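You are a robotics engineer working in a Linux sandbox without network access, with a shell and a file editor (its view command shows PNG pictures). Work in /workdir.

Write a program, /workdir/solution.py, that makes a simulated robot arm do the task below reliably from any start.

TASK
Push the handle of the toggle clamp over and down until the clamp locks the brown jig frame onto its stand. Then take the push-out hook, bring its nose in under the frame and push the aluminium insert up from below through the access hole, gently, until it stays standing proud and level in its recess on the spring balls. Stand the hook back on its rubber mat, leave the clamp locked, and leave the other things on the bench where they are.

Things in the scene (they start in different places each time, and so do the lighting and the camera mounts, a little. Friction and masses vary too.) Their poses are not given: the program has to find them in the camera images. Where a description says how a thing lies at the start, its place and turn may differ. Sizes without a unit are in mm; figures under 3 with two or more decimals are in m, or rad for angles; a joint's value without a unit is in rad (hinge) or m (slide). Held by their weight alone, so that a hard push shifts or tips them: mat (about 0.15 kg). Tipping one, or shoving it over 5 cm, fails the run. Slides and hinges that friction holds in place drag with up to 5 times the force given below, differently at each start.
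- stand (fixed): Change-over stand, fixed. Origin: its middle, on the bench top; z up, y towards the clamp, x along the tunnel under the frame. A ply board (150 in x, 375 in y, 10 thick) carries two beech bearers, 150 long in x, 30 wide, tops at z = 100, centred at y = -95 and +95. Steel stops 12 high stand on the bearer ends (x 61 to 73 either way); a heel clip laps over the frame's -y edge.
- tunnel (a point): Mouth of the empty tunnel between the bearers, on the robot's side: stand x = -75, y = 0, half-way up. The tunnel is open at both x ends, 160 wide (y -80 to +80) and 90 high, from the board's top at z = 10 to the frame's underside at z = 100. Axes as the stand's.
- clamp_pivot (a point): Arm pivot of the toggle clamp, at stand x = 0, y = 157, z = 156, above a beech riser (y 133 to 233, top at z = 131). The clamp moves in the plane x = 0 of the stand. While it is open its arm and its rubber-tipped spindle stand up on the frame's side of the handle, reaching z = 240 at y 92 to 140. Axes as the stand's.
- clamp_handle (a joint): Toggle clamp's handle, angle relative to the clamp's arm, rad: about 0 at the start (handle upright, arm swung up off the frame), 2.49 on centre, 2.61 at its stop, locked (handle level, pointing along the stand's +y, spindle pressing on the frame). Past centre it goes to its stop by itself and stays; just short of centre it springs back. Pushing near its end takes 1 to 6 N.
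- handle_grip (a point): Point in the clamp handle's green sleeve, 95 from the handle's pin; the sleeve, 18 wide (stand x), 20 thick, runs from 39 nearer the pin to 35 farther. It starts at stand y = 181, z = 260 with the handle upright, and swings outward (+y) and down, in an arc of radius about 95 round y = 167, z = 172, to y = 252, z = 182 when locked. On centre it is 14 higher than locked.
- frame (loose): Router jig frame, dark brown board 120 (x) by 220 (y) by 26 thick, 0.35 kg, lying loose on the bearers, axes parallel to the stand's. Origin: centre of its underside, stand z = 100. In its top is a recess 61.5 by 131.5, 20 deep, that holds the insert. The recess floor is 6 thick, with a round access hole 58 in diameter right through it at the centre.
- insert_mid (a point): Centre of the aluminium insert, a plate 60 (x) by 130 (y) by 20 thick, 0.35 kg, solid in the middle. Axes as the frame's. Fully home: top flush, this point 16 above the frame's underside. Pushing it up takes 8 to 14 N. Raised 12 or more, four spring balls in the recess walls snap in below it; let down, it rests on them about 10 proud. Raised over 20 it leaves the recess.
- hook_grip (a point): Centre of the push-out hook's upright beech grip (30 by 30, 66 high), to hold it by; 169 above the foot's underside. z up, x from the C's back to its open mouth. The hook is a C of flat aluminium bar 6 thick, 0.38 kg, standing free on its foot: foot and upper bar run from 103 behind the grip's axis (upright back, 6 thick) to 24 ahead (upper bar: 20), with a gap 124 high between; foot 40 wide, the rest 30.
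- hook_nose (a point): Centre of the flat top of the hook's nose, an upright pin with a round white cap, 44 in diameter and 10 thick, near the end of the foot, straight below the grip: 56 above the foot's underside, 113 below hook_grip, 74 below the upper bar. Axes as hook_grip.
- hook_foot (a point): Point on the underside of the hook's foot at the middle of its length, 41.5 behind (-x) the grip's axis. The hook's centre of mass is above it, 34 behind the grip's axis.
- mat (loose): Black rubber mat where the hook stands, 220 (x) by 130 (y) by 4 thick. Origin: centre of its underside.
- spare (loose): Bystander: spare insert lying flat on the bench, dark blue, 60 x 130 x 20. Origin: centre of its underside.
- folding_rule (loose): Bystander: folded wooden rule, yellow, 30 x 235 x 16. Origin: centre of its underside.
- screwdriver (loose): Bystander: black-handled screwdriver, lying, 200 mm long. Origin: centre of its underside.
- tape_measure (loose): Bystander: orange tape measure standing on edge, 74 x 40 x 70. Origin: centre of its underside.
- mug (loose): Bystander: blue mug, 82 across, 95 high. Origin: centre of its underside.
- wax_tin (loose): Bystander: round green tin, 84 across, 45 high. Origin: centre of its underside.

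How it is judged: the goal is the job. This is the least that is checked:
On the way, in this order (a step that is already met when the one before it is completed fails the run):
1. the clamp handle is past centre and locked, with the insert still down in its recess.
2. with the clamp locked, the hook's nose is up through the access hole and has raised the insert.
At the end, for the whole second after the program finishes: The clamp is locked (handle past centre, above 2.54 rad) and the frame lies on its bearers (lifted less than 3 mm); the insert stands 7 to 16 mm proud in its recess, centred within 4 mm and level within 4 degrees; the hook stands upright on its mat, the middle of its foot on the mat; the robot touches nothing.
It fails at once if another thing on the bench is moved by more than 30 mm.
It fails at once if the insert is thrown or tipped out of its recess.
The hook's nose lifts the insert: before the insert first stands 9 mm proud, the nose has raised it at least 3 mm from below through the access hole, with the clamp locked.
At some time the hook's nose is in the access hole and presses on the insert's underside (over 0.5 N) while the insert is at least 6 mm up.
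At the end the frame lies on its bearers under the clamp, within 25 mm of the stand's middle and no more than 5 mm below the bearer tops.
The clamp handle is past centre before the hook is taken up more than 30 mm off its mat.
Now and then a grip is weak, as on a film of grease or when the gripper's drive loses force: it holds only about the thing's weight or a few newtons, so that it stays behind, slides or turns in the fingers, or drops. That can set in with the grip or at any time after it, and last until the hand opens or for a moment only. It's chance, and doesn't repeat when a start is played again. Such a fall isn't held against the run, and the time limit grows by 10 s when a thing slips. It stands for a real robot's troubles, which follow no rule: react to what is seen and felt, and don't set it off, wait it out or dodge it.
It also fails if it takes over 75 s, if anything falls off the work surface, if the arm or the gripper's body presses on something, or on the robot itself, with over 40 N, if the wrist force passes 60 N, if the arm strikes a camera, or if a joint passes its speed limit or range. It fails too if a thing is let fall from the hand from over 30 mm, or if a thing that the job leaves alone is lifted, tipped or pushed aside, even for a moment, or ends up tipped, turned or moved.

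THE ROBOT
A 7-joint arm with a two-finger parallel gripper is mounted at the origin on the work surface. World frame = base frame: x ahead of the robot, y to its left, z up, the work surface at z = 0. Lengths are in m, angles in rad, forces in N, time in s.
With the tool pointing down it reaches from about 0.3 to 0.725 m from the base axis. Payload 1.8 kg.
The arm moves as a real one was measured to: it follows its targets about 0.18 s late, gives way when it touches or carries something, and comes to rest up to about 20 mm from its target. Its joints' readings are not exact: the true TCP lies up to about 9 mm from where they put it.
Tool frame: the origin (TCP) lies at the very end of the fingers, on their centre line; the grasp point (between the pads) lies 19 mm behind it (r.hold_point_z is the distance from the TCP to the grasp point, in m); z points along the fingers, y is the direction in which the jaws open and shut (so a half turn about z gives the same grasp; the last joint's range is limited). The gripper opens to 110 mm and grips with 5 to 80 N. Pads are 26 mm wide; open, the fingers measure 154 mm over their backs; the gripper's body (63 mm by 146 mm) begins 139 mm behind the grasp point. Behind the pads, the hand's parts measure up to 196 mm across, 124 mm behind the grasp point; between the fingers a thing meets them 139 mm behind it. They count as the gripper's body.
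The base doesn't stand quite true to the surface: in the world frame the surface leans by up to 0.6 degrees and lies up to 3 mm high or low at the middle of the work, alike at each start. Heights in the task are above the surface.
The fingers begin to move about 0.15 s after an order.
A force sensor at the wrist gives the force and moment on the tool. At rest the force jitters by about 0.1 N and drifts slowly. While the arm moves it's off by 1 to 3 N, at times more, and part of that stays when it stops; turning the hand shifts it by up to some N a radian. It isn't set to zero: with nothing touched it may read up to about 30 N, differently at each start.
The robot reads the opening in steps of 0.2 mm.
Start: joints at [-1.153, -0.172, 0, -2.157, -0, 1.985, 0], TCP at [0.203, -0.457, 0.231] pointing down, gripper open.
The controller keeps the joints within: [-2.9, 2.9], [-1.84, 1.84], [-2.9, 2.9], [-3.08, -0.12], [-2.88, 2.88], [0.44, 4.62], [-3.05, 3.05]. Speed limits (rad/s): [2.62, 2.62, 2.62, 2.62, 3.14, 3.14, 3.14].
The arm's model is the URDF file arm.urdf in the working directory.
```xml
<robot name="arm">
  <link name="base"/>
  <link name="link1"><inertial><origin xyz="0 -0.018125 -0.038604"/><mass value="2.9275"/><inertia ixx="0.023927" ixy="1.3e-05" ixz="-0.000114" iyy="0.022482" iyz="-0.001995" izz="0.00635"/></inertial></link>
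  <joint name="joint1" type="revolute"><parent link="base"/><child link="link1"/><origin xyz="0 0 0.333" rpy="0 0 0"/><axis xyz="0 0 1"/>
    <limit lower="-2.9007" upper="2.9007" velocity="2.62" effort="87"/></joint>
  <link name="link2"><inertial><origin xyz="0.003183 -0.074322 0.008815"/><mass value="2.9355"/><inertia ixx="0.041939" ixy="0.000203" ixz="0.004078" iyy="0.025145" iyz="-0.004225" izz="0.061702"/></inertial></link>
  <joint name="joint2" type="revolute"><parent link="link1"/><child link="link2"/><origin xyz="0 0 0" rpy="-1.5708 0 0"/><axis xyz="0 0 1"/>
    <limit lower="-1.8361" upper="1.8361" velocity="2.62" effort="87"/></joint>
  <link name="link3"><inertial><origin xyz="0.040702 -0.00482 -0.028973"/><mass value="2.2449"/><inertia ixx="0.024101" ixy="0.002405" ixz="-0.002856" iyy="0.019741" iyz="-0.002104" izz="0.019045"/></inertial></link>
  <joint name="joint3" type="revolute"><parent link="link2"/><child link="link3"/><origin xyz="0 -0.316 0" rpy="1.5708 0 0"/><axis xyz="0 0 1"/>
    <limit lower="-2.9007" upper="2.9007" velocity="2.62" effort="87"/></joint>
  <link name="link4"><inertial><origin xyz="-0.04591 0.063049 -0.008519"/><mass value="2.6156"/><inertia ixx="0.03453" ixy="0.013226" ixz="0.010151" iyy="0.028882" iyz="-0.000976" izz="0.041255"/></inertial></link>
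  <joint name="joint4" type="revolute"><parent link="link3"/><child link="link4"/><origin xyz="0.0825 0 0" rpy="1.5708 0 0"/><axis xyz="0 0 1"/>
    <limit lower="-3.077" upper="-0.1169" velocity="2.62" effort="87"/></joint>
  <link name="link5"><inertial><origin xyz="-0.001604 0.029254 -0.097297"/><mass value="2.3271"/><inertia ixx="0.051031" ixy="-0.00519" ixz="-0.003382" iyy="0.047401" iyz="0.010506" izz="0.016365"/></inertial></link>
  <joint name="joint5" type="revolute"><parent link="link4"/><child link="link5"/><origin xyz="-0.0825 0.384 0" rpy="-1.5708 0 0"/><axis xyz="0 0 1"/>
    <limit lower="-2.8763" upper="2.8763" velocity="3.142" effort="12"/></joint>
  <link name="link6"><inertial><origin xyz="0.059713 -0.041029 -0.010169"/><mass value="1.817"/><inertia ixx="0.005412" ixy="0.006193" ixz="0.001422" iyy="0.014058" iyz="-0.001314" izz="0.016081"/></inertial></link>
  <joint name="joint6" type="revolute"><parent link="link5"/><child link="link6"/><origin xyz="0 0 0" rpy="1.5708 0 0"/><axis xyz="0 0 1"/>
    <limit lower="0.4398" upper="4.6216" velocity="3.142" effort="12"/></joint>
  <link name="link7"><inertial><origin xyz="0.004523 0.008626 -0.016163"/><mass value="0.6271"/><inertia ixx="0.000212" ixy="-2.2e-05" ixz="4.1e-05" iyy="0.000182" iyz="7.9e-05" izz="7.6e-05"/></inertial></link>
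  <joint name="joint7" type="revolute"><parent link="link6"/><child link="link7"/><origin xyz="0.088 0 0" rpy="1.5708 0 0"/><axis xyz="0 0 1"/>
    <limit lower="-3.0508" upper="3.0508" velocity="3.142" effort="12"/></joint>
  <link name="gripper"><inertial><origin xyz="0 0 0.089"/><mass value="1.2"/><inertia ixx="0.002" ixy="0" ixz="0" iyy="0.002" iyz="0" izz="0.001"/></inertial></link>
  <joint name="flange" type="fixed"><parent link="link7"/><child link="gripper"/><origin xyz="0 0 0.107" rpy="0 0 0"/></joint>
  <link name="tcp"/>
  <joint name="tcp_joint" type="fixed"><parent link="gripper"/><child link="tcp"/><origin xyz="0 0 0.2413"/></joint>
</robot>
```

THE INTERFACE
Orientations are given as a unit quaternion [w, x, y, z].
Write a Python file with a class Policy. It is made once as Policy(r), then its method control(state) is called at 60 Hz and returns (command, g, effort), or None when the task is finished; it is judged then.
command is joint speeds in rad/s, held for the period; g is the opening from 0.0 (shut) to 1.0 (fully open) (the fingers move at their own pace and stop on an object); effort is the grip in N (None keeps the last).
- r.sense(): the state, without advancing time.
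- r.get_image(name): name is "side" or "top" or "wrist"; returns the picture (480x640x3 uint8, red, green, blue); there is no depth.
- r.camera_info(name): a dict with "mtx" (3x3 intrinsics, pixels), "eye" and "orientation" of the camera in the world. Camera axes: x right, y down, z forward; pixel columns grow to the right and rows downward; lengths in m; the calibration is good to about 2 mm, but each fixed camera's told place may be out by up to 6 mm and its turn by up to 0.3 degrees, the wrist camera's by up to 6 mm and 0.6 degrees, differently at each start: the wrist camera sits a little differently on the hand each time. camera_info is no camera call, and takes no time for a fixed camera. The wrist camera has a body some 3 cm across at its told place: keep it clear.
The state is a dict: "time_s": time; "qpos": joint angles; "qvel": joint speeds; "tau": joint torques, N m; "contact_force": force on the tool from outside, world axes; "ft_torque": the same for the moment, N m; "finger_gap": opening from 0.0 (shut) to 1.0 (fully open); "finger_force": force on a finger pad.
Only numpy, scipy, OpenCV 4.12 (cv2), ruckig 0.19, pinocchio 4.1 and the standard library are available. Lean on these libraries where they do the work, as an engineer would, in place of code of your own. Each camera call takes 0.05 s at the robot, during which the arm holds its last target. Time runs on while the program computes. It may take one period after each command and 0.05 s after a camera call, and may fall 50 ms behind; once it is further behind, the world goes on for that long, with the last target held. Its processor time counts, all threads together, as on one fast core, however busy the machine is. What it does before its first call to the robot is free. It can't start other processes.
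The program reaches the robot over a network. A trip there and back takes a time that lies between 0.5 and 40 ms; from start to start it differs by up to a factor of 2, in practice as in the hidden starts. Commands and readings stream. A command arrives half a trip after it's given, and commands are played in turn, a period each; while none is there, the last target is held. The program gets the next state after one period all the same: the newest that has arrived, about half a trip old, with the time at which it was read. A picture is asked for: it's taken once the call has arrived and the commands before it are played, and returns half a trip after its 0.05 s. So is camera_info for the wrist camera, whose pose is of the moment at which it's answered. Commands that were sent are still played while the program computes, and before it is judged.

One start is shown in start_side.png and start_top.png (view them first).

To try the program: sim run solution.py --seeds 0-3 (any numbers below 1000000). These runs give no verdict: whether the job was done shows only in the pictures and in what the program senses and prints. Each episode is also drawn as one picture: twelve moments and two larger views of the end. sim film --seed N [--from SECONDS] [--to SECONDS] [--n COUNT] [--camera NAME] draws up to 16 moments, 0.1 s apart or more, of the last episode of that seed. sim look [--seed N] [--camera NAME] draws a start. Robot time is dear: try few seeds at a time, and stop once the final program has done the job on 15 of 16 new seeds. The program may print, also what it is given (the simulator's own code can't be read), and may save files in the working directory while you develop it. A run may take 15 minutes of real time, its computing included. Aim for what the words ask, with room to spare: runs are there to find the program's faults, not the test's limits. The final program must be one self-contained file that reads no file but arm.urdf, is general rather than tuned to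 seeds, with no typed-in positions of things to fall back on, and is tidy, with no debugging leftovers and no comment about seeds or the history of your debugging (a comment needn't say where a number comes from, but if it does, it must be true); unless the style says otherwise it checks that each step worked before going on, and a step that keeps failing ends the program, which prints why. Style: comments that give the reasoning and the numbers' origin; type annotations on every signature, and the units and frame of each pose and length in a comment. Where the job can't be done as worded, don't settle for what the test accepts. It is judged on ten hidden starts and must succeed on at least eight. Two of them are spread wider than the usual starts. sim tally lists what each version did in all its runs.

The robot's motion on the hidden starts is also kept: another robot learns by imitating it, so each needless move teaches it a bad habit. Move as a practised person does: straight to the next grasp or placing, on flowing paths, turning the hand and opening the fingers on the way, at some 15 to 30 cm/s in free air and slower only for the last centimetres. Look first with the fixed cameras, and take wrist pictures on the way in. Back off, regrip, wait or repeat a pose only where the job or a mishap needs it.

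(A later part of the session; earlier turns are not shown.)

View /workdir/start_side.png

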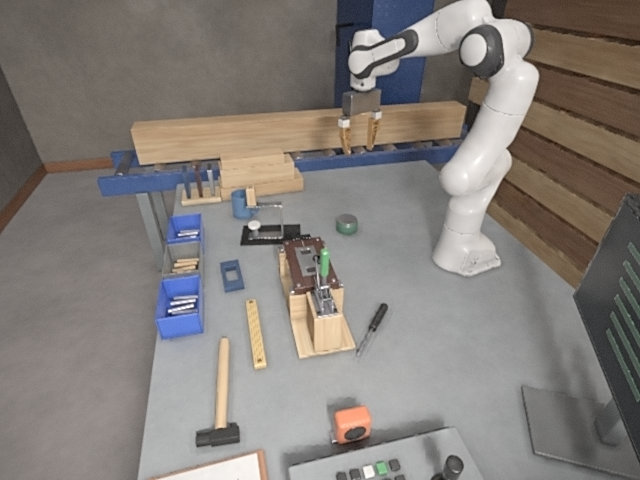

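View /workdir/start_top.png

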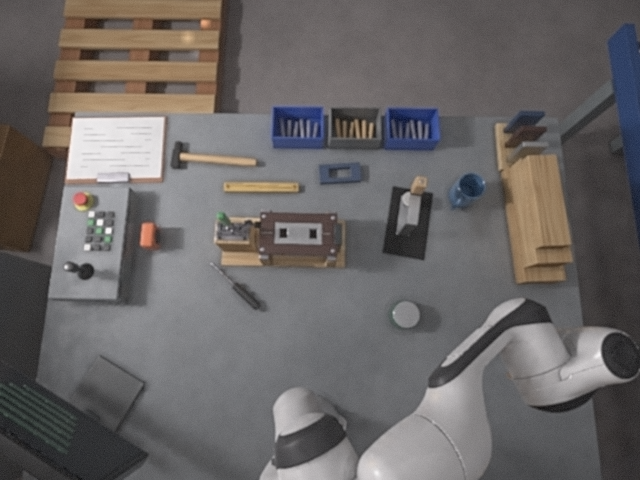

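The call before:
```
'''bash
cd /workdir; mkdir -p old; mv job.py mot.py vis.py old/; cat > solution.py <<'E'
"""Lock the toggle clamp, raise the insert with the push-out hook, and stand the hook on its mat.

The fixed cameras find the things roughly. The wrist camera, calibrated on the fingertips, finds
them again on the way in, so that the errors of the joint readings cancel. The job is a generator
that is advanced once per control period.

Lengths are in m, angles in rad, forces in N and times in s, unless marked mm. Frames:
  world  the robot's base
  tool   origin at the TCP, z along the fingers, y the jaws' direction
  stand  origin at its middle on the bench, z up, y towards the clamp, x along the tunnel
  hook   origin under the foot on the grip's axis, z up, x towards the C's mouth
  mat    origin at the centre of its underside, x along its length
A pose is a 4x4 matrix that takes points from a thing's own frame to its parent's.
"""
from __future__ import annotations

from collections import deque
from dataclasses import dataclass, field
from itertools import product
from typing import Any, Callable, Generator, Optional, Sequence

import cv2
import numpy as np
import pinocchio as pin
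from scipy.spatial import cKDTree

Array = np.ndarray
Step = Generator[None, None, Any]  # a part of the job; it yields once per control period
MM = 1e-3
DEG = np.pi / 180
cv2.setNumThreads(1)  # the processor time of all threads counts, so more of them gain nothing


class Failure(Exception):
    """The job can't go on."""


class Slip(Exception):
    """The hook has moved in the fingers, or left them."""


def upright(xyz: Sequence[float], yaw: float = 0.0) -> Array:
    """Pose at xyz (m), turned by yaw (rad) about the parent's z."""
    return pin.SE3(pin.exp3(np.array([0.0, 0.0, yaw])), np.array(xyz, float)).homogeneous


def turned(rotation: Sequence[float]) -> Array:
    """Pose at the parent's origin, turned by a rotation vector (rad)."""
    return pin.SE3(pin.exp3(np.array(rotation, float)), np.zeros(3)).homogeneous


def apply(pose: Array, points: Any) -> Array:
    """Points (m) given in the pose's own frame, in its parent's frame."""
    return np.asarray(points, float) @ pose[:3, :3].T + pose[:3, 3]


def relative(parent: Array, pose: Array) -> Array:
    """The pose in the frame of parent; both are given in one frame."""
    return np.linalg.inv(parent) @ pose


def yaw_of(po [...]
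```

        share = 1 - 0.05 / max(after["time_s"] - before["time_s"], 0.05)
        tool = self.arm.forward(before["qpos"] + share * (after["qpos"] - before["qpos"]))
        hand = hand_shape(after["finger_gap"] * FULL_GAP / MM)
        return View(rgb, self.wrist_mtx, tool @ self.mount, [(hand, tool), (STAND, self.stand)])

    def survey(self) -> None:
        """Find the world poses of the stand, the mat and the hook, and calibrate the wrist camera."""
        top, side = self.fixed_view("top"), self.fixed_view("side")
        stand, mat = find_slab(top, JIG, BROWN, FRAME_TOP), find_slab(top, MAT, DARK, 0.004)
        guess = search([top, side], HOOK, turns(mat.pose @ upright((0, 0, 0.004)), 180, 6), 0.12, 0.005)
        hook = refine(top, HOOK, guess, ON_BENCH, NARROW)
        for name, fit in (("frame", stand), ("mat", mat), ("hook", hook)):
            if fit.support < 0.4:
                raise Failure(f"the {name} isn't to be found in the top picture")
        self.stand, self.mat, self.hook = stand.pose, mat.pose, hook.pose
        # The stand as the side camera has it, so that this camera's own error drops out of the clamp check.
        guess = search([side], JIG, [self.stand], 0.03, 0.002)
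        self.side_stand = refine(side, JIG, guess, (*ON_BENCH[:5], 1e-4), NARROW).pose
        # The mug is too tall to carry the hook over: keep off all that is blue at its rim's height.
        x, y, blue = colour_plan(top, BLUE, 0.09)
        blue = cv2.blur(blue, (3, 3)) > 0.6
        self.mug_points = np.c_[x[blue], y[blue]]  # m, world

        # The fingers' place in the tool frame is known, so their picture tells the camera's.
        self.wrist_mtx, told = self.camera("wrist")
        mount = relative(self.arm.pose, told)
        view, fingers = View(self.r.get_image("wrist"), self.wrist_mtx, mount), fingers_shape()
        guess = search([view], fingers, [np.eye(4)], 0.012, 0.0005)
        fit = refine(view, fingers, guess, (0.004, 0.004, 0.004, 0.006, 0.006, 0.006))
        if fit.support < GOOD_SUPPORT:
            raise Failure("the fingers aren't to be found in the wrist picture")
        self.mount = relative(fit.pose, mount)  # the wrist camera in the tool frame
        self.arm.read(self.r.sense())
        self.arm.clock = self.arm.state["time_s"]

    def sight(self, name: str, shape: Shape, guess: Array, reach: float, sigma: Sequence[float],
              view: Optional[View] = None) -> Generator[None, None, Array]:
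        """World pose of a thing within reach (m) of guess. If the look in passing fails, stop and look."""
        for wider in range(1, TRIES + 1):
            view = view or self.wrist_view()
            poses = turns(guess, 4 * wider ** 2, 2)
            fit = refine(view, shape, search([view], shape, poses, reach * wider, 0.002, 2), sigma)
            if fit.support > GOOD_SUPPORT:
                return fit.pose
            view = None
            yield from self.arm.until(-0.2)
            yield
        raise Failure(f"the {name} isn't to be found in the wrist picture")

    def check_hold(self) -> View:
        """Measure the hook in the fingers. The picture is returned, with the hook as a blocker."""
        view = self.wrist_view()
        tool = view.blockers[0][1]
        fit = refine(view, HOOK, tool @ self.held, (0.004, 0.004, 0.008, 0.03, 0.03, 0.03))
        held = relative(tool, fit.pose)
        moved = np.linalg.norm(apply(held, NOSE) - apply(self.held, NOSE))
        if fit.support < GOOD_SUPPORT or moved > 0.006:
            raise Slip("the hook has moved in the fingers")
        self.held = held
        view.blockers.append((HOOK, fit.pose))
        return view

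    def sight_stand(self, view: View, reach: float, sigma: Sequence[float]) -> Step:
        pose = yield from self.sight("frame", FRAME if self.pushed else JIG, self.stand, reach,
                                     SAME_HEIGHT if self.pushed else sigma, view)
        self.stand = levelled(pose, FRAME_TOP)
        return pose

    # ---- Geometry ----

    def pinched(self) -> bool:
        """Whether the fingers are at least two thirds of the grip's width apart."""
        return self.arm.state["finger_gap"] * FULL_GAP > 0.02

    def hook_now(self) -> Array:
        """World pose of the held hook."""
        return self.arm.pose @ self.held

    def on_mat(self, hook: Array) -> bool:
        """Whether a hook at this world pose is upright, with the middle of its foot well over the mat."""
        foot = apply(relative(self.mat, hook), FOOT_MIDDLE)
        return tilt_of(hook) < 10 * DEG and abs(foot[0]) < 0.07 and abs(foot[1]) < 0.04

    def in_lane(self, hook: Array) -> bool:
        """Whether a hook at this world pose is in the tunnel or before its mouth, facing in."""
        local = relative(self.stand, hook)
        return -0.16 < local[0, 3] < 0.07 and abs(local[1, 3]) < 0.05 and abs(yaw_of(local)) < 35 * DEG

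    def hand_for(self, hook: Array, held: Optional[Array] = None) -> Array:
        """The hand pose that brings the held hook to a world pose."""
        held = self.held if held is None else held
        tool = hook @ np.linalg.inv(held)
        # Joint 7 is at mid range when the tool's x axis points away from the base.
        yaw = nearest(np.arctan2(tool[0, 1], -tool[1, 1]), np.arctan2(hook[1, 3], hook[0, 3]))
        pitch = np.arctan2(tool[:2, 2] @ (np.cos(yaw), np.sin(yaw)), -tool[2, 2])
        hand = np.r_[tool[:3, 3], yaw, pitch if abs(pitch) > 3 * DEG else 0.0]  # less is measuring error
        hand[:3] += apply(hook, NOSE) - apply(tool_pose(hand) @ held, NOSE)
        return hand

    def nose_at(self, x: float, z: float) -> Array:
        """The hand pose that puts the nose at (x, 0, z) (m, stand frame), facing along the tunnel."""
        return self.hand_for(self.stand @ upright(np.array([x, 0.0, z]) - NOSE))

    def mat_place(self, yaw: float) -> Array:
        """World pose of the hook standing along the mat's middle, the way round that is nearer yaw."""
        centre = apply(self.mat, (0, 0, 0.004))
        return upright(centre, nearest(yaw_of(self.mat), yaw, np.pi)) @ upright(-FOOT_MIDDLE)

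    def over_grip(self, height: float) -> Array:
        """The hand pose with the TCP at height (m, hook frame) on the standing hook's grip axis.

        The jaws close on the grip's front and back: then the pads' length, not their friction,
        carries the off-centre weight, and the camera sees the nose past the upper bar.
        """
        bearing = np.arctan2(self.hook[1, 3], self.hook[0, 3])
        yaw = nearest(yaw_of(self.hook) + np.pi / 2, self.arm.path.goal[3], np.pi)
        if abs(yaw - bearing) > 2.4 or abs(yaw - self.arm.path.goal[3]) > 45 * DEG:
            yaw = nearest(yaw, bearing, np.pi)  # leaves joint 7 room for the half turn that may follow
        return np.r_[apply(self.hook, (0, 0, height)), yaw, 0.0]

    def obstacles(self) -> cKDTree:
        """World x and y (m) of what is too tall to carry the hook over."""
        return cKDTree(np.vstack([apply(self.stand, STAND.points)[:, :2], self.mug_points]))

    def detour(self, change: Array) -> Optional[Array]:
        """The least bow (m, world x and y) that keeps the hook 20 mm off the obstacles during a
        change of the hand pose, or None."""
        start, tree = self.arm.path.goal, self.obstacles()
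        u = np.linspace(0.0, 1.0, 25)
        plans = np.array([apply(tool_pose(start + change * v) @ self.held, HOOK_PLAN)[:, :2] for v in u])
        room = min(0.02, tree.query(plans[[0, -1]])[0].min() - 0.002)
        bows = np.array(list(product(np.arange(-0.12, 0.121, 0.015), repeat=2)))
        for bow in bows[np.argsort(np.linalg.norm(bows, axis=1))]:
            points = plans + (4 * u * (1 - u))[:, None, None] * bow
            if (room > 0.01 and np.hypot(points[..., 0], points[..., 1]).min() > 0.2
                    and tree.query(points, distance_upper_bound=room)[0].min() >= room):
                return bow
        return None

    # ---- The clamp ----

    def lock_clamp(self) -> Step:
        """Push the handle over with the shut fingers; check it from the side on the way to the hook."""
        arm = self.arm
        for _ in range(TRIES):
            yield from self.meet_handle()
            yield from self.swing_handle()
            yield from self.head_for_hook()
            yield from arm.wait(0.5)
            # On centre the sleeve is 14 mm higher than locked.
            if sleeve_lift(self.fixed_view("side"), self.side_stand) < 0.007:
                return
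            print("Pushing again: the clamp isn't locked.")
            arm.halt(0.5)
        raise Failure("the clamp doesn't lock")

    def meet_handle(self) -> Step:
        """Come in along the stand's y, over the clamp's arm, with the pads' width across the handle."""
        arm = self.arm

        def at(y: float, z: float) -> Array:
            """The hand pose at (0, y, z) (m, stand frame)."""
            return np.r_[apply(self.stand, (0, y, z)), yaw_of(self.stand), 0.0]

        self.opening, self.effort = 0.0, 20.0
        arm.move(arm.path.goal + UP * (at(0, 0.285)[2] - arm.path.goal[2]), least=0.9)
        arm.move(at(-0.02, 0.285))
        yield from arm.until(RAMP)
        # The clamp's arm reaches z = 240 mm, the handle 295; its near face is at y = 171.
        arm.move(at(0.135, 0.274), speed=0.18)
        yield from arm.wait(0.6)
        yield from self.sight_stand(self.wrist_view(), 0.03, LEVEL)
        arm.move(at(0.135, 0.274), least=0.6)
        yield from arm.until(0.5)

    def swing_handle(self) -> Step:
        """Run on for 30 mm to the handle, then follow it round to where its top lies when locked."""
        arm, rotation = self.arm, self.stand[:3, :3].copy()
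        run, radius, sweep = 0.03, 0.1, 81 * DEG  # ends at y = 264 mm, z = 190 in the stand frame

        def arc(u: float) -> Array:
            way = u * (run + radius * sweep)
            angle = max(way - run, 0.0) / radius
            return np.r_[rotation @ (0, min(way, run) + radius * np.sin(angle), radius * (np.cos(angle) - 1)),
                         0.0, 0.0]

        zero, trim = arm.force, arm.trim
        arm.path.add(arm.clock, 2.0, arc)
        # The sleeve's top is at z = 192 mm when locked, and at 207 on centre.
        while (arm.pose[2, 3] - self.stand[2, 3] > 0.195 and arm.clock < arm.path.end + 2.0
               and np.linalg.norm(arm.force - zero) < 35.0):
            yield
        arm.halt(0.1)
        arm.trim = trim  # what the trim gathered against the handle isn't needed in free air

    # ---- The hook ----

    def head_for_hook(self) -> Step:
        """Set off, opening the fingers, for the place above the hook's grip."""
        arm, above = self.arm, self.over_grip(LOOK_Z)
        self.opening = GRASP_OPENING
        rise = above[2] - arm.path.goal[2]
        arm.move(arm.path.goal + UP * rise, least=0.8)
        if rise > 0.02:
            yield from arm.wait(0.35)
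        arm.move(above)

    def sight_hook(self, reach: float, view: Optional[View] = None) -> Step:
        pose = yield from self.sight("hook", HOOK, self.hook, reach, (*LEVEL[:3], 0.03, 0.03, 0.05), view)
        self.hook = levelled(pose, GRIP_MIDDLE[2])
        return pose

    def take_hook(self) -> Step:
        """Grip the standing hook and start to lift it."""
        arm = self.arm
        off = arm.path.goal - self.over_grip(LOOK_Z)
        if np.linalg.norm(off[:2]) > 0.03 or abs(off[3]) > 15 * DEG:
            yield from self.head_for_hook()
        if arm.path.goal[2] > self.over_grip(CLEAR_Z)[2]:
            yield from arm.until(0.45)
            arm.move(self.over_grip(CLEAR_Z), least=0.9)
            yield from arm.wait(0.3)
            view = self.wrist_view()
            pose = yield from self.sight_hook(0.03, view)
            if self.on_mat(self.hook):
                view.blockers.append((HOOK, pose))
                mat = refine(view, MAT, search([view], MAT, turns(self.mat, 2, 2), 0.03, 0.002, 2), LEVEL)
                self.mat = levelled(mat.pose, 0.0) if mat.support > GOOD_SUPPORT else self.mat
                self.mat[2, 3] = self.hook[2, 3] - 0.004
            arm.move(self.over_grip(CLEAR_Z), least=0.45)
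            yield from arm.wait(0.15)
        arm.move(self.over_grip(GRASP_Z), speed=0.17, least=0.7)
        yield from arm.until(0.45)
        yield from self.sight_hook(0.008)
        arm.move(self.over_grip(GRASP_Z))
        yield from arm.until(0.1)
        yield from self.grip()
        arm.move(arm.path.goal + UP * (self.carry_height(self.hook) - self.hook[2, 3]), least=0.8)
        yield from arm.wait(0.45)
        self.check_hold()

    def carry_height(self, hook: Array) -> float:
        """World z (m) at which to move the foot of a hook that is at this world pose."""
        if self.in_lane(hook):
            return self.stand[2, 3] + LANE_Z - NOSE[2]
        return max(self.stand[2, 3], self.mat[2, 3]) + CARRY_LOW

    def grip(self) -> Step:
        arm = self.arm
        self.opening, self.effort = 0.0, 70.0
        end = arm.clock + 1.0
        while arm.state["finger_force"] < 0.8 * self.effort and arm.clock < end:
            yield
        # The jaws centre the grip between them.
        held = relative(arm.pose, self.hook)
        self.held = upright((0, -apply(held, GRIP_MIDDLE)[1], 0)) @ held
        self.firm, arm.load = True, HOOK_WEIGHT
        yield

    def carry(self, goal: Array) -> Step:
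        """Set off with the hook for above the hand pose goal: low, where a fall does least harm,
        and round the stand and the mug, or else over them."""
        arm = self.arm
        bow = self.detour((goal - arm.path.goal) * (1 - UP))
        height = max(self.stand[2, 3], self.mat[2, 3]) + (CARRY_HIGH if bow is None else CARRY_LOW)
        rise = height - (tool_pose(arm.path.goal) @ self.held)[2, 3]
        if rise > 0.005:
            arm.move(arm.path.goal + UP * rise, least=0.7)
        yield from arm.until(0.35)
        change = (goal - arm.path.goal) * (1 - UP)
        bow = np.zeros(5) if bow is None else np.r_[bow, 0.0, 0.0, 0.0]

        def curve(u: float) -> Array:
            return change * u + 4 * u * (1 - u) * bow

        length = np.linalg.norm(np.diff([curve(u)[:2] for u in np.linspace(0, 1, 9)], axis=0), axis=1).sum()
        arm.path.add(arm.clock, RAMP + max(length / CRUISE, abs(change[3]) / TURN_RATE, 0.3), curve)
        yield from arm.until(0.4)

    def set_down(self, place: Array) -> Step:
        """Lower the hook to the world pose place, the last millimetres by feel, and let go."""
        arm, down = self.arm, self.hand_for(place)
        if arm.path.goal[2] > down[2] + 0.015:
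            arm.move(down + UP * 0.010, least=0.9)
            yield from arm.until(0.35)
            if self.firm:
                self.check_hold()
        zero = arm.force[2]
        arm.move(self.hand_for(place) - UP * 0.007, least=0.9)
        while arm.clock < arm.path.end + 0.2:
            # Higher up, only a force well beyond the sensor's error in motion counts as a touch.
            if arm.force[2] - zero > (HOOK_WEIGHT if arm.pose[2, 3] < down[2] + 0.005 else 10.0):
                break
            yield
        hand = arm.path.at(arm.clock)
        arm.path = Path(hand + UP * (arm.pose[2, 3] - hand[2]), arm.clock)
        yield from self.release()

    def release(self) -> Step:
        arm = self.arm
        self.hook, self.held = levelled(self.hook_now(), GRIP_MIDDLE[2]), None
        self.firm, arm.load, self.opening = False, 0.0, GRASP_OPENING
        end = arm.clock + 1.5
        while arm.state["finger_gap"] < 0.45:
            if arm.clock > end:
                raise Failure("the fingers don't open")
            yield

    def put_back(self) -> Step:
        if self.in_lane(self.hook_now()):
            yield from self.withdraw()
        place = self.mat_place(yaw_of(self.hook_now()))
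        yield from self.carry(self.hand_for(place))
        yield from self.set_down(place)

    def leave_hook(self) -> Step:
        """Lift the open fingers off the grip, and see how the hook stands."""
        arm = self.arm
        arm.move(arm.path.goal + UP * max(self.hook[2, 3] + CLEAR_Z + 0.01 - arm.path.goal[2], 0), least=0.8)
        yield from arm.until(0.0)
        view = self.wrist_view()
        fit = refine(view, HOOK, search([view], HOOK, turns(self.hook, 4, 2), 0.012, 0.002, 2), ANY_TILT)
        if fit.support < GOOD_SUPPORT or tilt_of(fit.pose) > 10 * DEG:
            raise Slip("the hook isn't standing where it was put")
        self.hook = levelled(fit.pose, GRIP_MIDDLE[2])

    # ---- The insert ----

    def raise_insert(self) -> Step:
        arm = self.arm
        if self.raised:
            return
        if not self.in_lane(self.hook_now()):
            yield from self.carry(self.nose_at(MOUTH_X, LANE_Z))
        if relative(self.stand, self.hook_now())[0, 3] < -0.085:
            arm.move(self.nose_at(MOUTH_X, LANE_Z), least=0.9)
            yield from arm.until(0.4)
            yield from self.sight_stand(self.check_hold(), 0.016, LEVEL)
            arm.move(self.nose_at(MOUTH_X, LANE_Z))
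        for _ in range(TRIES):
            yield from arm.until(0.25)
            yield from self.enter()
            yield from self.push_up()
            view = yield from self.withdraw()
            frame = yield from self.sight_stand(view, 0.008, SAME_HEIGHT)
            insert = insert_pose(view, frame)
            proud = apply(insert, (0, 0, FRAME_TOP))[2] - FRAME_TOP
            if 0.007 < proud < 0.016 and tilt_of(insert) < 4 * DEG:
                self.raised = True
                return
            print(f"Pushing again: the insert stands {proud / MM:.0f} mm proud.")
        raise Failure("the insert doesn't stay up")

    def enter(self) -> Step:
        """Bring the nose in under the access hole, which leaves it 7 mm of play all round."""
        arm = self.arm
        arm.move(self.nose_at(0.0, LANE_Z), speed=0.16)
        yield from self.guard(0.25)
        # From straight above, with half the frame hidden, its place is clear but not its height.
        yield from self.sight_stand(self.check_hold(), 0.004, SAME_HEIGHT)
        arm.move(self.nose_at(0.0, LANE_Z + 0.008), least=0.5)
        yield from arm.until(0.2)

    def guard(self, left: float) -> Step:
        """Wait until the path has only left (s) to run, minding that the hook doesn't catch."""
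        arm, zero = self.arm, self.arm.force
        while arm.clock < arm.path.end - left:
            if np.linalg.norm(arm.force - zero) > 12.0:
                raise Slip("the hook has caught on something")
            yield

    def push_up(self) -> Step:
        """Raise the insert by RISE, and lower the nose again.

        The balls grip the insert's sides for the first 6 mm, then let go at once. The soft arm,
        wound up against them, would spring on and throw it out. So the nose creeps up with no
        more force than it takes, and that force is taken off one latency before they let go.
        """
        arm, creep = self.arm, 0.02  # m/s
        zero, hand = arm.force[2], arm.path.goal.copy()
        hand[2] = arm.path.at(arm.clock)[2]
        home = self.nose_at(0.0, INSERT_UNDERSIDE)[2]  # world z of the TCP as the nose meets the insert
        touched, peak, end = False, 0.0, arm.clock + 5.0
        arm.pushing = self.pushed = True
        while True:
            height, speed, push = arm.pose[2, 3], arm.climb_rate(), zero - arm.force[2]
            if not touched and push > 0.8 * INSERT_WEIGHT and abs(height - home) < 0.004:
                # Touch tells the height better than sight, but the insert may be up a little already.
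                touched, home = True, min(height, home + 0.0015)
            peak = max(peak, push) if height > home + 0.002 else 0.0
            through = height + speed * LATENCY > home + 0.0075 or (peak > 5.0 and push < peak - 2.5)
            if through or push > 22.0 or arm.clock > end:  # the task gives 14 N at most
                break
            # The plan stays just ahead of the nose, so that the load does the pushing.
            hand[2] = min(hand[2] + creep * PERIOD, height + creep * LATENCY + 0.001)
            arm.path = Path(hand.copy(), arm.clock, UP * creep, 10.0)
            arm.load += 12.0 * PERIOD * np.clip(1 - speed / creep, -1.0, 1.0)
            yield
        hand[2] = min(arm.pose[2, 3] + 0.002, home + RISE)
        arm.path, arm.load = Path(hand, arm.clock), HOOK_WEIGHT + INSERT_WEIGHT
        if through:
            arm.move(hand + UP * (home + RISE - hand[2]), least=0.7)
            # The balls have snapped in at 12 mm; the rest of RISE is margin.
            while arm.clock < arm.path.end + 0.6 and arm.pose[2, 3] < home + RISE - 0.0015:
                yield
            arm.halt(0.05)
        arm.pushing, arm.load = False, HOOK_WEIGHT
        arm.move(self.nose_at(0.0, LANE_Z), least=0.9)
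        yield from arm.until(0.2)
        self.check_hold()

    def withdraw(self) -> Generator[None, None, Optional[View]]:
        """Draw the hook out of the tunnel. Returns a picture from the mouth, if it was inside."""
        arm = self.arm
        if relative(self.stand, tool_pose(arm.path.goal) @ self.held)[0, 3] < MOUTH_X + 0.01:
            return None
        yield from arm.until(0.15)
        arm.move(self.nose_at(MOUTH_X, LANE_Z), speed=0.2)
        yield from self.guard(0.2)
        return self.check_hold()

    # ---- Mishaps ----

    def recover(self) -> Step:
        """After a slip: leave the hook standing at a known pose, with the fingers open."""
        arm = self.arm
        arm.pushing, arm.load = False, 0.0 if self.held is None else HOOK_WEIGHT
        yield from arm.until(-0.25)
        if self.held is not None:
            self.remeasure_hold()
            yield
            yield from self.park_hook()
            return
        yield from self.find_hook()
        if tilt_of(self.hook) > 45 * DEG:
            yield from self.stand_hook_up()

    def remeasure_hold(self) -> None:
        """Between the pads the hook can only have slid, or turned about the jaws' axis."""
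        view = self.wrist_view()
        tool = view.blockers[0][1]
        pads = upright((0, 0, -self.r.hold_point_z))
        poses = [tool @ pads @ turned((0, angle * DEG, 0)) @ relative(pads, self.held) @ upright((0, 0, -slide))
                 for angle in range(-30, 31, 5) for slide in np.arange(-0.01, 0.056, 0.005)]
        fit = refine(view, HOOK, search([view], HOOK, poses, 0.008, 0.002, 2), ANY_TILT)
        if fit.support > GOOD_SUPPORT:
            self.held = relative(tool, fit.pose)

    def park_hook(self) -> Step:
        """Stand the slipping hook on the nearest ground that is known to be free: board, lane or mat."""
        hook = levelled(self.hook_now(), 0.0)
        local = relative(self.stand, hook)
        if self.in_lane(hook):
            inside = local[0, 3] > -0.07
            # Its centre of mass has to be over the board, or the whole foot off it.
            x = max(local[0, 3], -0.02) if inside else min(local[0, 3], MOUTH_X)
            place = self.stand @ upright((x, local[1, 3], BOARD_TOP if inside else 0.0), yaw_of(local))
        elif self.on_mat(hook):
            place = upright((*hook[:2, 3], self.mat[2, 3] + 0.004), yaw_of(hook))
        elif local[2, 3] < 0.01:  # it has slid down on to the bench
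            place = upright((*hook[:2, 3], self.stand[2, 3]), yaw_of(hook))
        else:
            places = [self.mat_place(yaw_of(hook)), self.stand @ upright((MOUTH_X, 0, 0))]
            place = min(places, key=lambda p: np.linalg.norm(p[:2, 3] - hook[:2, 3]))
            yield from self.carry(self.hand_for(place))
        if hook[2, 3] < place[2, 3] + 0.004 and tilt_of(self.hook_now()) < 5 * DEG:
            yield from self.release()  # it is standing already
        else:
            yield from self.set_down(place)

    def find_hook(self) -> Step:
        """Look from above, and from the side, for the dropped hook, standing or lying."""
        arm, last = self.arm, self.hook
        self.opening = GRASP_OPENING
        middle = apply(last, (-0.04, 0.0, 0.1))
        grounds = [self.stand[2, 3] + 0.002] + [self.stand[2, 3] + BOARD_TOP] * self.in_lane(last)
        standing = [pose for z in grounds for pose in turns(upright((*last[:2, 3], z), yaw_of(last)), 60, 5)]
        # On its side it rests on the cap's rim and the grip, which tilts it 2 degrees past level.
        lying = [upright((*middle[:2], grounds[0] + 0.02), yaw * DEG) @ turned((side * 92 * DEG, 0, 0))
                 @ upright((0.04, 0.0, -0.1)) for side in (-1, 1) for yaw in range(0, 360, 6)]
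        arm.move(arm.path.goal + UP * (grounds[0] + 0.36 - arm.path.goal[2]), least=0.9)
        yield from arm.until(0.3)
        bearing = np.arctan2(middle[1], middle[0])
        first = float(np.clip(arm.path.goal[3], bearing - 2.0, bearing + 2.0))
        # The fingers hide the near half of the picture, so a second look is taken turned round.
        for yaw in (first, first - np.pi * np.sign(first - bearing)):
            back = 0.05 * np.array([np.cos(yaw), np.sin(yaw)])
            arm.move(np.r_[middle[:2] - back, arm.path.goal[2], yaw, 0.0], least=0.6)
            yield from arm.until(-0.2)
            wrist, side = self.wrist_view(), self.fixed_view("side")
            side.blockers = wrist.blockers
            fits = [refine(wrist, shape, search([wrist, side], shape, poses, reach, 0.005, 2), ANY_TILT)
                    for shape, poses, reach in ((HOOK, standing, 0.1), (FALLEN_HOOK, lying, 0.2))]
            fit = max(fits, key=lambda f: f.support)
            yield
            if fit.support > GOOD_SUPPORT:
                self.hook = fit.pose if tilt_of(fit.pose) > 45 * DEG else levelled(fit.pose, GRIP_MIDDLE[2])
                return
        raise Failure("the dropped hook isn't to be found")

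    def slanted_grasp(self, pitch: float) -> Array:
        """The hand pose for the lying hook's grip, leaning out over its top end by pitch (rad)."""
        grip = apply(self.hook, GRIP_MIDDLE)
        yaw = np.arctan2(self.hook[1, 2], self.hook[0, 2]) + (np.pi if pitch > 0 else 0.0)
        hand = np.r_[grip, nearest(yaw, np.arctan2(grip[1], grip[0])), pitch]
        # 5 mm past the grip's axis leaves the pads' lower corners just clear of the ground.
        hand[:3] = apply(tool_pose(hand), (0, 0, 0.005))
        return hand

    def stand_hook_up(self) -> Step:
        """Take the lying hook with the hand slanting one way, and stand it on the mat slanting the other."""
        arm, tree = self.arm, self.obstacles()
        high = self.mat[2, 3] + 0.33  # world z (m) of the TCP at which the hook swings clear of all

        def backed(hand: Array) -> Array:
            return np.r_[apply(tool_pose(hand), (0, 0, -0.07)), hand[3:]]

        def lifted(hand: Array) -> Array:
            return hand + UP * (high - hand[2])

        def cost(pitch: float, place: Array) -> float:
            grasp = self.slanted_grasp(pitch)
            down = self.hand_for(place, relative(tool_pose(grasp), self.hook))
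            # The hand's corners, fingers to body (m, tool frame), must keep off what they're level with.
            corners = apply(tool_pose(grasp), [(x * u, y * v, z) for u, v in product((-1, 0, 1), repeat=2)
                                               for x, y, z in ((0.013, 0.035, 0.0), (0.02, 0.065, -0.08),
                                                               (0.04, 0.09, -0.15), (0.085, 0.075, -0.22))])
            if tree.query(corners[corners[:, 2] < 0.15, :2])[0].min() < 0.012:
                return np.inf
            way = [lifted(backed(grasp)), backed(grasp), grasp, lifted(grasp), lifted(down), down]
            return arm.travel(way) + 5.0 * abs(abs(pitch) - 45 * DEG)  # an even split is the safest

        places = [self.mat_place(yaw_of(self.mat) + turn) for turn in (0.0, np.pi)]
        options = list(product(np.array([-45, 45, -30, 30, -15, 15]) * DEG, places))
        costs = [cost(*option) for option in options]
        if min(costs) == np.inf:
            raise Failure("the hook has fallen where the hand can't stand it up")
        pitch, place = options[int(np.argmin(costs))]
        self.opening = 0.55
        yield
        arm.move(lifted(backed(self.slanted_grasp(pitch))), least=0.8)
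        yield from arm.until(0.4)
        arm.move(backed(self.slanted_grasp(pitch)))
        yield from arm.until(0.0)
        self.hook = yield from self.sight("fallen hook", FALLEN_HOOK, self.hook, 0.012, LEVEL)
        arm.move(backed(self.slanted_grasp(pitch)))
        arm.move(self.slanted_grasp(pitch), speed=0.1)
        yield from arm.until(-0.1)
        yield from self.grip()
        arm.move(lifted(arm.path.goal))
        yield from arm.until(0.4)
        arm.move(lifted(self.hand_for(place)), least=1.5)
        yield from arm.until(0.0)
        self.remeasure_hold()
        yield
        arm.move(lifted(self.hand_for(place)))
        yield from self.set_down(place)
E
cat > devtail.py <<'E'

import pickle as _pk
np.set_printoptions(precision=4,suppress=True)
_P=Policy;_refine=refine;_T=[0];_N={id(v):k for k,v in dict(FRAME=FRAME,INSERT=INSERT,JIG=JIG,MAT=MAT,HOOK=HOOK,FALLEN=FALLEN_HOOK).items()}
_FITS=[];_LINES=[]
def _note(*a): _LINES.append('%.2f '%_T[0]+' '.join(map(str,a)))
def refine(view,shape,guess,sigma,widths=WIDE):
    f=_refine(view,shape,guess,sigma,widths);n=_N.get(id(shape),'fingers');_FITS.append((_T[0],n,f.pose,f.support))
    if n!='INSERT': _note(n,(apply(f.pose,[0,0,{'HOOK':.056,'MAT':0,'fingers':0,'FALLEN':.169}.get(n,.126)])*1e3).round(1),round(yaw_of(f.pose)/DEG,1),'tilt',round(tilt_of(f.pose)/DEG,1),'sup',round(f.support,2))
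    return f
_sl=sleeve_lift;_ip=insert_pose;_SUM={}
def sleeve_lift(*a):
    o=_sl(*a);_SUM['sleeve']=round(o*1e3,1);return o
def insert_pose(*a):
    o=_ip(*a);_SUM.setdefault('proud,tilt',[]).append((round(float(apply(o,[0,0,.126])[2]*1e3-126),1),round(tilt_of(o)/DEG,1)));return o
class Policy(_P):
    def __init__(s,r):
        s._log=[];s._pics=[];_P.__init__(s,r)
    def _rec(s,n,v):
        _T[0]=s.arm.state['time_s']
        s._pics.append(dict(n=n,t=_T[0],rgb=v.rgb,K=v.mtx,pose=v.pose,tool=v.blockers[0][1] if v.blockers else None,gap=s.arm.state['finger_gap'],**{k:np.copy(getattr(s,k)) for k in('stand','hook','held','mat') if getattr(s,k,None) is not None}));return v
    def wrist_view(s): return s._rec('wrist',_P.wrist_view(s))
    def fixed_view(s,n): return s._rec(n,_P.fixed_view(s,n))
    def detour(s,c):
        o=_P.detour(s,c);_SUM.setdefault('bow',[]).append(o if o is None else tuple((o*1e3).round().tolist()));return o
    def check_hold(s):
        h=s.held;v=_P.check_hold(s);m=np.linalg.norm(apply(h,NOSE)-apply(s.held,NOSE));_SUM['moved']=max(_SUM.get('moved',0),round(float(m*1e3),1));return v
    def push_up(s):
        n=len(s._log);z=s.arm.force[2]
        yield from _P.push_up(s)
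        L=s._log[n:];N=np.array([apply(relative(l['stand'],s.arm.forward(l['st']['qpos'])@l['held']),NOSE) for l in L])*1e3;F=np.array([z-l['F'][2] for l in L])
        c=N[np.argmax(F>2.7),2];_SUM.setdefault('push',[]).append('t %.1f touch %.1f top %.1f F %.1f lat %.1f'%(L[0]['st']['time_s'],c,N[:,2].max()-c,F.max(),np.hypot(N[:,0],N[:,1])[N[:,2]>99].max()))
    def control(s,st):
        o=None
        try:
            _T[0]=st['time_s'];o=_P.control(s,st);a=s.arm
            if st['time_s']>72: o=None;print('DEV TIMEOUT')
            s._log.append(dict(st=st,F=a.force,ref=a.path.at(st['time_s']-LATENCY),load=[0,0,a.load],trim=a.trim.copy(),cmd=None if o is None else o[0],g=s.opening,stand=getattr(s,'stand',None),held=s.held))
        finally:
            if o is None:
                print(_SUM,'min sup',min((round(f[3],2),f[1]) for f in _FITS if f[1]!='INSERT' and f[0]>1))
                _pk.dump(dict(log=s._log,pics=s._pics,fits=_FITS,lines=_LINES),open('d/run.pkl','wb'))
        return o
E
cat > off.py <<'E'
# offline: survey + carry planning on the saved starts
from util import *; import solution as S; from solution import *
class R:
    hold_point_z=.0189
    def __init__(s,D): s.D=D
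    def sense(s): return s.D['state']
    def get_image(s,n): return s.D[n][0]
    def camera_info(s,n): return s.D[n][1]
if __name__=='__main__':
 ims=[]
 for i in range(24):
    p=Policy(R(pickle.load(open(f'd/s{i}.pkl','rb'))));t=time.process_time();p.survey();t1=time.process_time()-t
    p.arm.path.goal=np.r_[.5,.2,.2,yaw_of(p.stand),0];g=p.over_grip(GRASP_Z);p.held=relative(tool_pose(g),p.hook);p.arm.path.goal=g
    e=p.nose_at(MOUTH_X,LANE_Z);t=time.process_time();c=(e-g)*(1-UP);b=p.detour(c);t2=time.process_time()-t
    p.arm.path.goal=e;m=p.hand_for(p.mat_place(yaw_of(p.stand)));b2=p.detour((m-e)*(1-UP))
    print(i,round(t1,2),p.mat[:2,3],round(yaw_of(p.hook)/DEG),'yaws',np.round(np.array([g[3],e[3],m[3]])/DEG),b,b2,round(t2,3),(p.side_stand-p.stand)[:2,3])
    v=p.fixed_view('top');im=v.rgb[...,::-1].copy()
    for u in v.project(np.c_[p.obstacles().data,np.full(p.obstacles().n,.09)]): cv2.circle(im,tuple(u.astype(int)),0,(0,0,255))
    for u in np.linspace(0,1,9):
        h=g+c*u+4*u*(1-u)*np.r_[b if b is not None else [0,0],0,0,0];P=apply(tool_pose(h)@p.held,HOOK_PLAN[[0,1,-1,-2]]);P[:,2]=.09;cv2.polylines(im,[v.project(P).astype(np.int32)],True,(0,255,0))
    ims.append(im[130:370,250:520])
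 cv2.imwrite('m0.png',tile(ims,6))
E
python3 off.py
```

View /workdir/m0.png

```text
0 0.57 [ 0.4996 -0.4516] -8 yaws [ -98. -104. -101.] [-0.075  0.   ] [-0.075  0.   ] 0.006 [-0.0003  0.0063]
1 0.48 [ 0.4091 -0.447 ] 159 yaws [-111.  103.   89.] [0. 0.] [0. 0.] 0.001 [ 0.0032 -0.0076]
2 0.47 [ 0.4486 -0.4816] 165 yaws [-105.   78.   95.] [-0.06 -0.03] [-0.075  0.   ] 0.005 [0.0011 0.0059]
3 0.49 [ 0.4941 -0.3468] 27 yaws [-63. -88. -74.] [-0.045  0.   ] [-0.03  0.  ] 0.003 [ 0.0011 -0.0018]
4 0.46 [ 0.5361 -0.396 ] 180 yaws [-90.  78.  85.] [-0.09  0.  ] [-0.105  0.   ] 0.008 [ 0.0078 -0.0045]
5 0.47 [ 0.431  -0.2833] 4 yaws [-86. -96. -78.] [-0.045  0.   ] [-0.045  0.   ] 0.003 [-0.0003  0.0006]
6 0.53 [ 0.4888 -0.4734] -177 yaws [-87.  76. 103.] [-0.045  0.   ] [-0.06  0.03] 0.003 [-0.0016  0.0008]
7 0.43 [ 0.4411 -0.4645] 171 yaws [-99.  82.  92.] [-0.015  0.015] [-0.03  0.03] 0.002 [0.0003 0.0028]
8 0.45 [ 0.4646 -0.4884] 5 yaws [-85. -82. -93.] [-0.015  0.   ] [-0.015  0.   ] 0.001 [-0.0037 -0.0059]
9 0.48 [ 0.5369 -0.4166] 22 yaws [-68. -82. -80.] [-0.06  -0.015] [-0.06  0.  ] 0.005 [-0.0011  0.0097]
10 0.51 [ 0.5776 -0.2622] 14 yaws [ -76. -100.  -75.] [-0.12  0.  ] [-0.12  -0.015] 0.015 [0.0063 0.0034]
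11 0.49 [ 0.4644 -0.4929] 178 yaws [-92.  77. 100.] [-0.045  0.   ] [-0.06  0.  ] 0.003 [ 0.0102 -0.0058]
12 0.48 [ 0.4671 -0.3987] -173 yaws [-83.  81.  88.] [-0.06  0.  ] [-0.075  0.   ] 0.004 [ 0.0014 -0.0079]
13 0.45 [ 0.391  -0.3613] -9 yaws [-99. -97. -93.] [-0.045  0.   ] [-0.045  0.   ] 0.003 [-0.0098 -0.0108]
14 0.47 [ 0.4305 -0.4615] -1 yaws [-91. -79. -89.] [0. 0.] [ 0.    -0.015] 0.001 [ 0.0058 -0.0065]
15 0.46 [ 0.4697 -0.2897] 5 yaws [ -85. -103.  -76.] [-0.06  0.  ] [-0.06  0.  ] 0.004 [-0.0015 -0.0002]
16 0.51 [ 0.5103 -0.4055] -3 yaws [-93. -94. -73.] [-0.075  0.   ] [-0.06  0.  ] 0.006 [ 0.0054 -0.0035]
17 0.52 [ 0.4707 -0.3352] -164 yaws [-74.  86.  74.] [-0.03  0.  ] [-0.045  0.   ] 0.002 [ 0.0048 -0.0087]
18 0.49 [ 0.5854 -0.309 ] 158 yaws [-112.   78.   73.] [-0.12 -0.09] None 0.022 [-0.0004  0.0052]
19 0.49 [ 0.5029 -0.4419] -15 yaws [-105. -102.  -86.] [-0.06  0.  ] [-0.06  0.03] 0.004 [ 0.0004 -0.0019]
20 0.49 [ 0.4515 -0.4445] -146 yaws [-56.  91. 101.] [-0.045  0.   ] [-0.06  0.  ] 0.003 [0.0043 0.0027]
21 0.46 [ 0.5193 -0.3605] -166 yaws [-76.  78.  97.] [-0.045  0.   ] [-0.075  0.   ] 0.003 [-0.0122 -0.0015]
22 0.47 [ 0.5793 -0.2789] 31 yaws [-59. -86. -80.] [-0.03  0.  ] [-0.045  0.   ] 0.002 [ 0.0017 -0.0006]
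23 0.45 [ 0.4248 -0.4451] 168 yaws [-102.   79.   86.] [-0.06  0.  ] [-0.06  0.03] 0.004 [ 0.0013 -0.0004]
```

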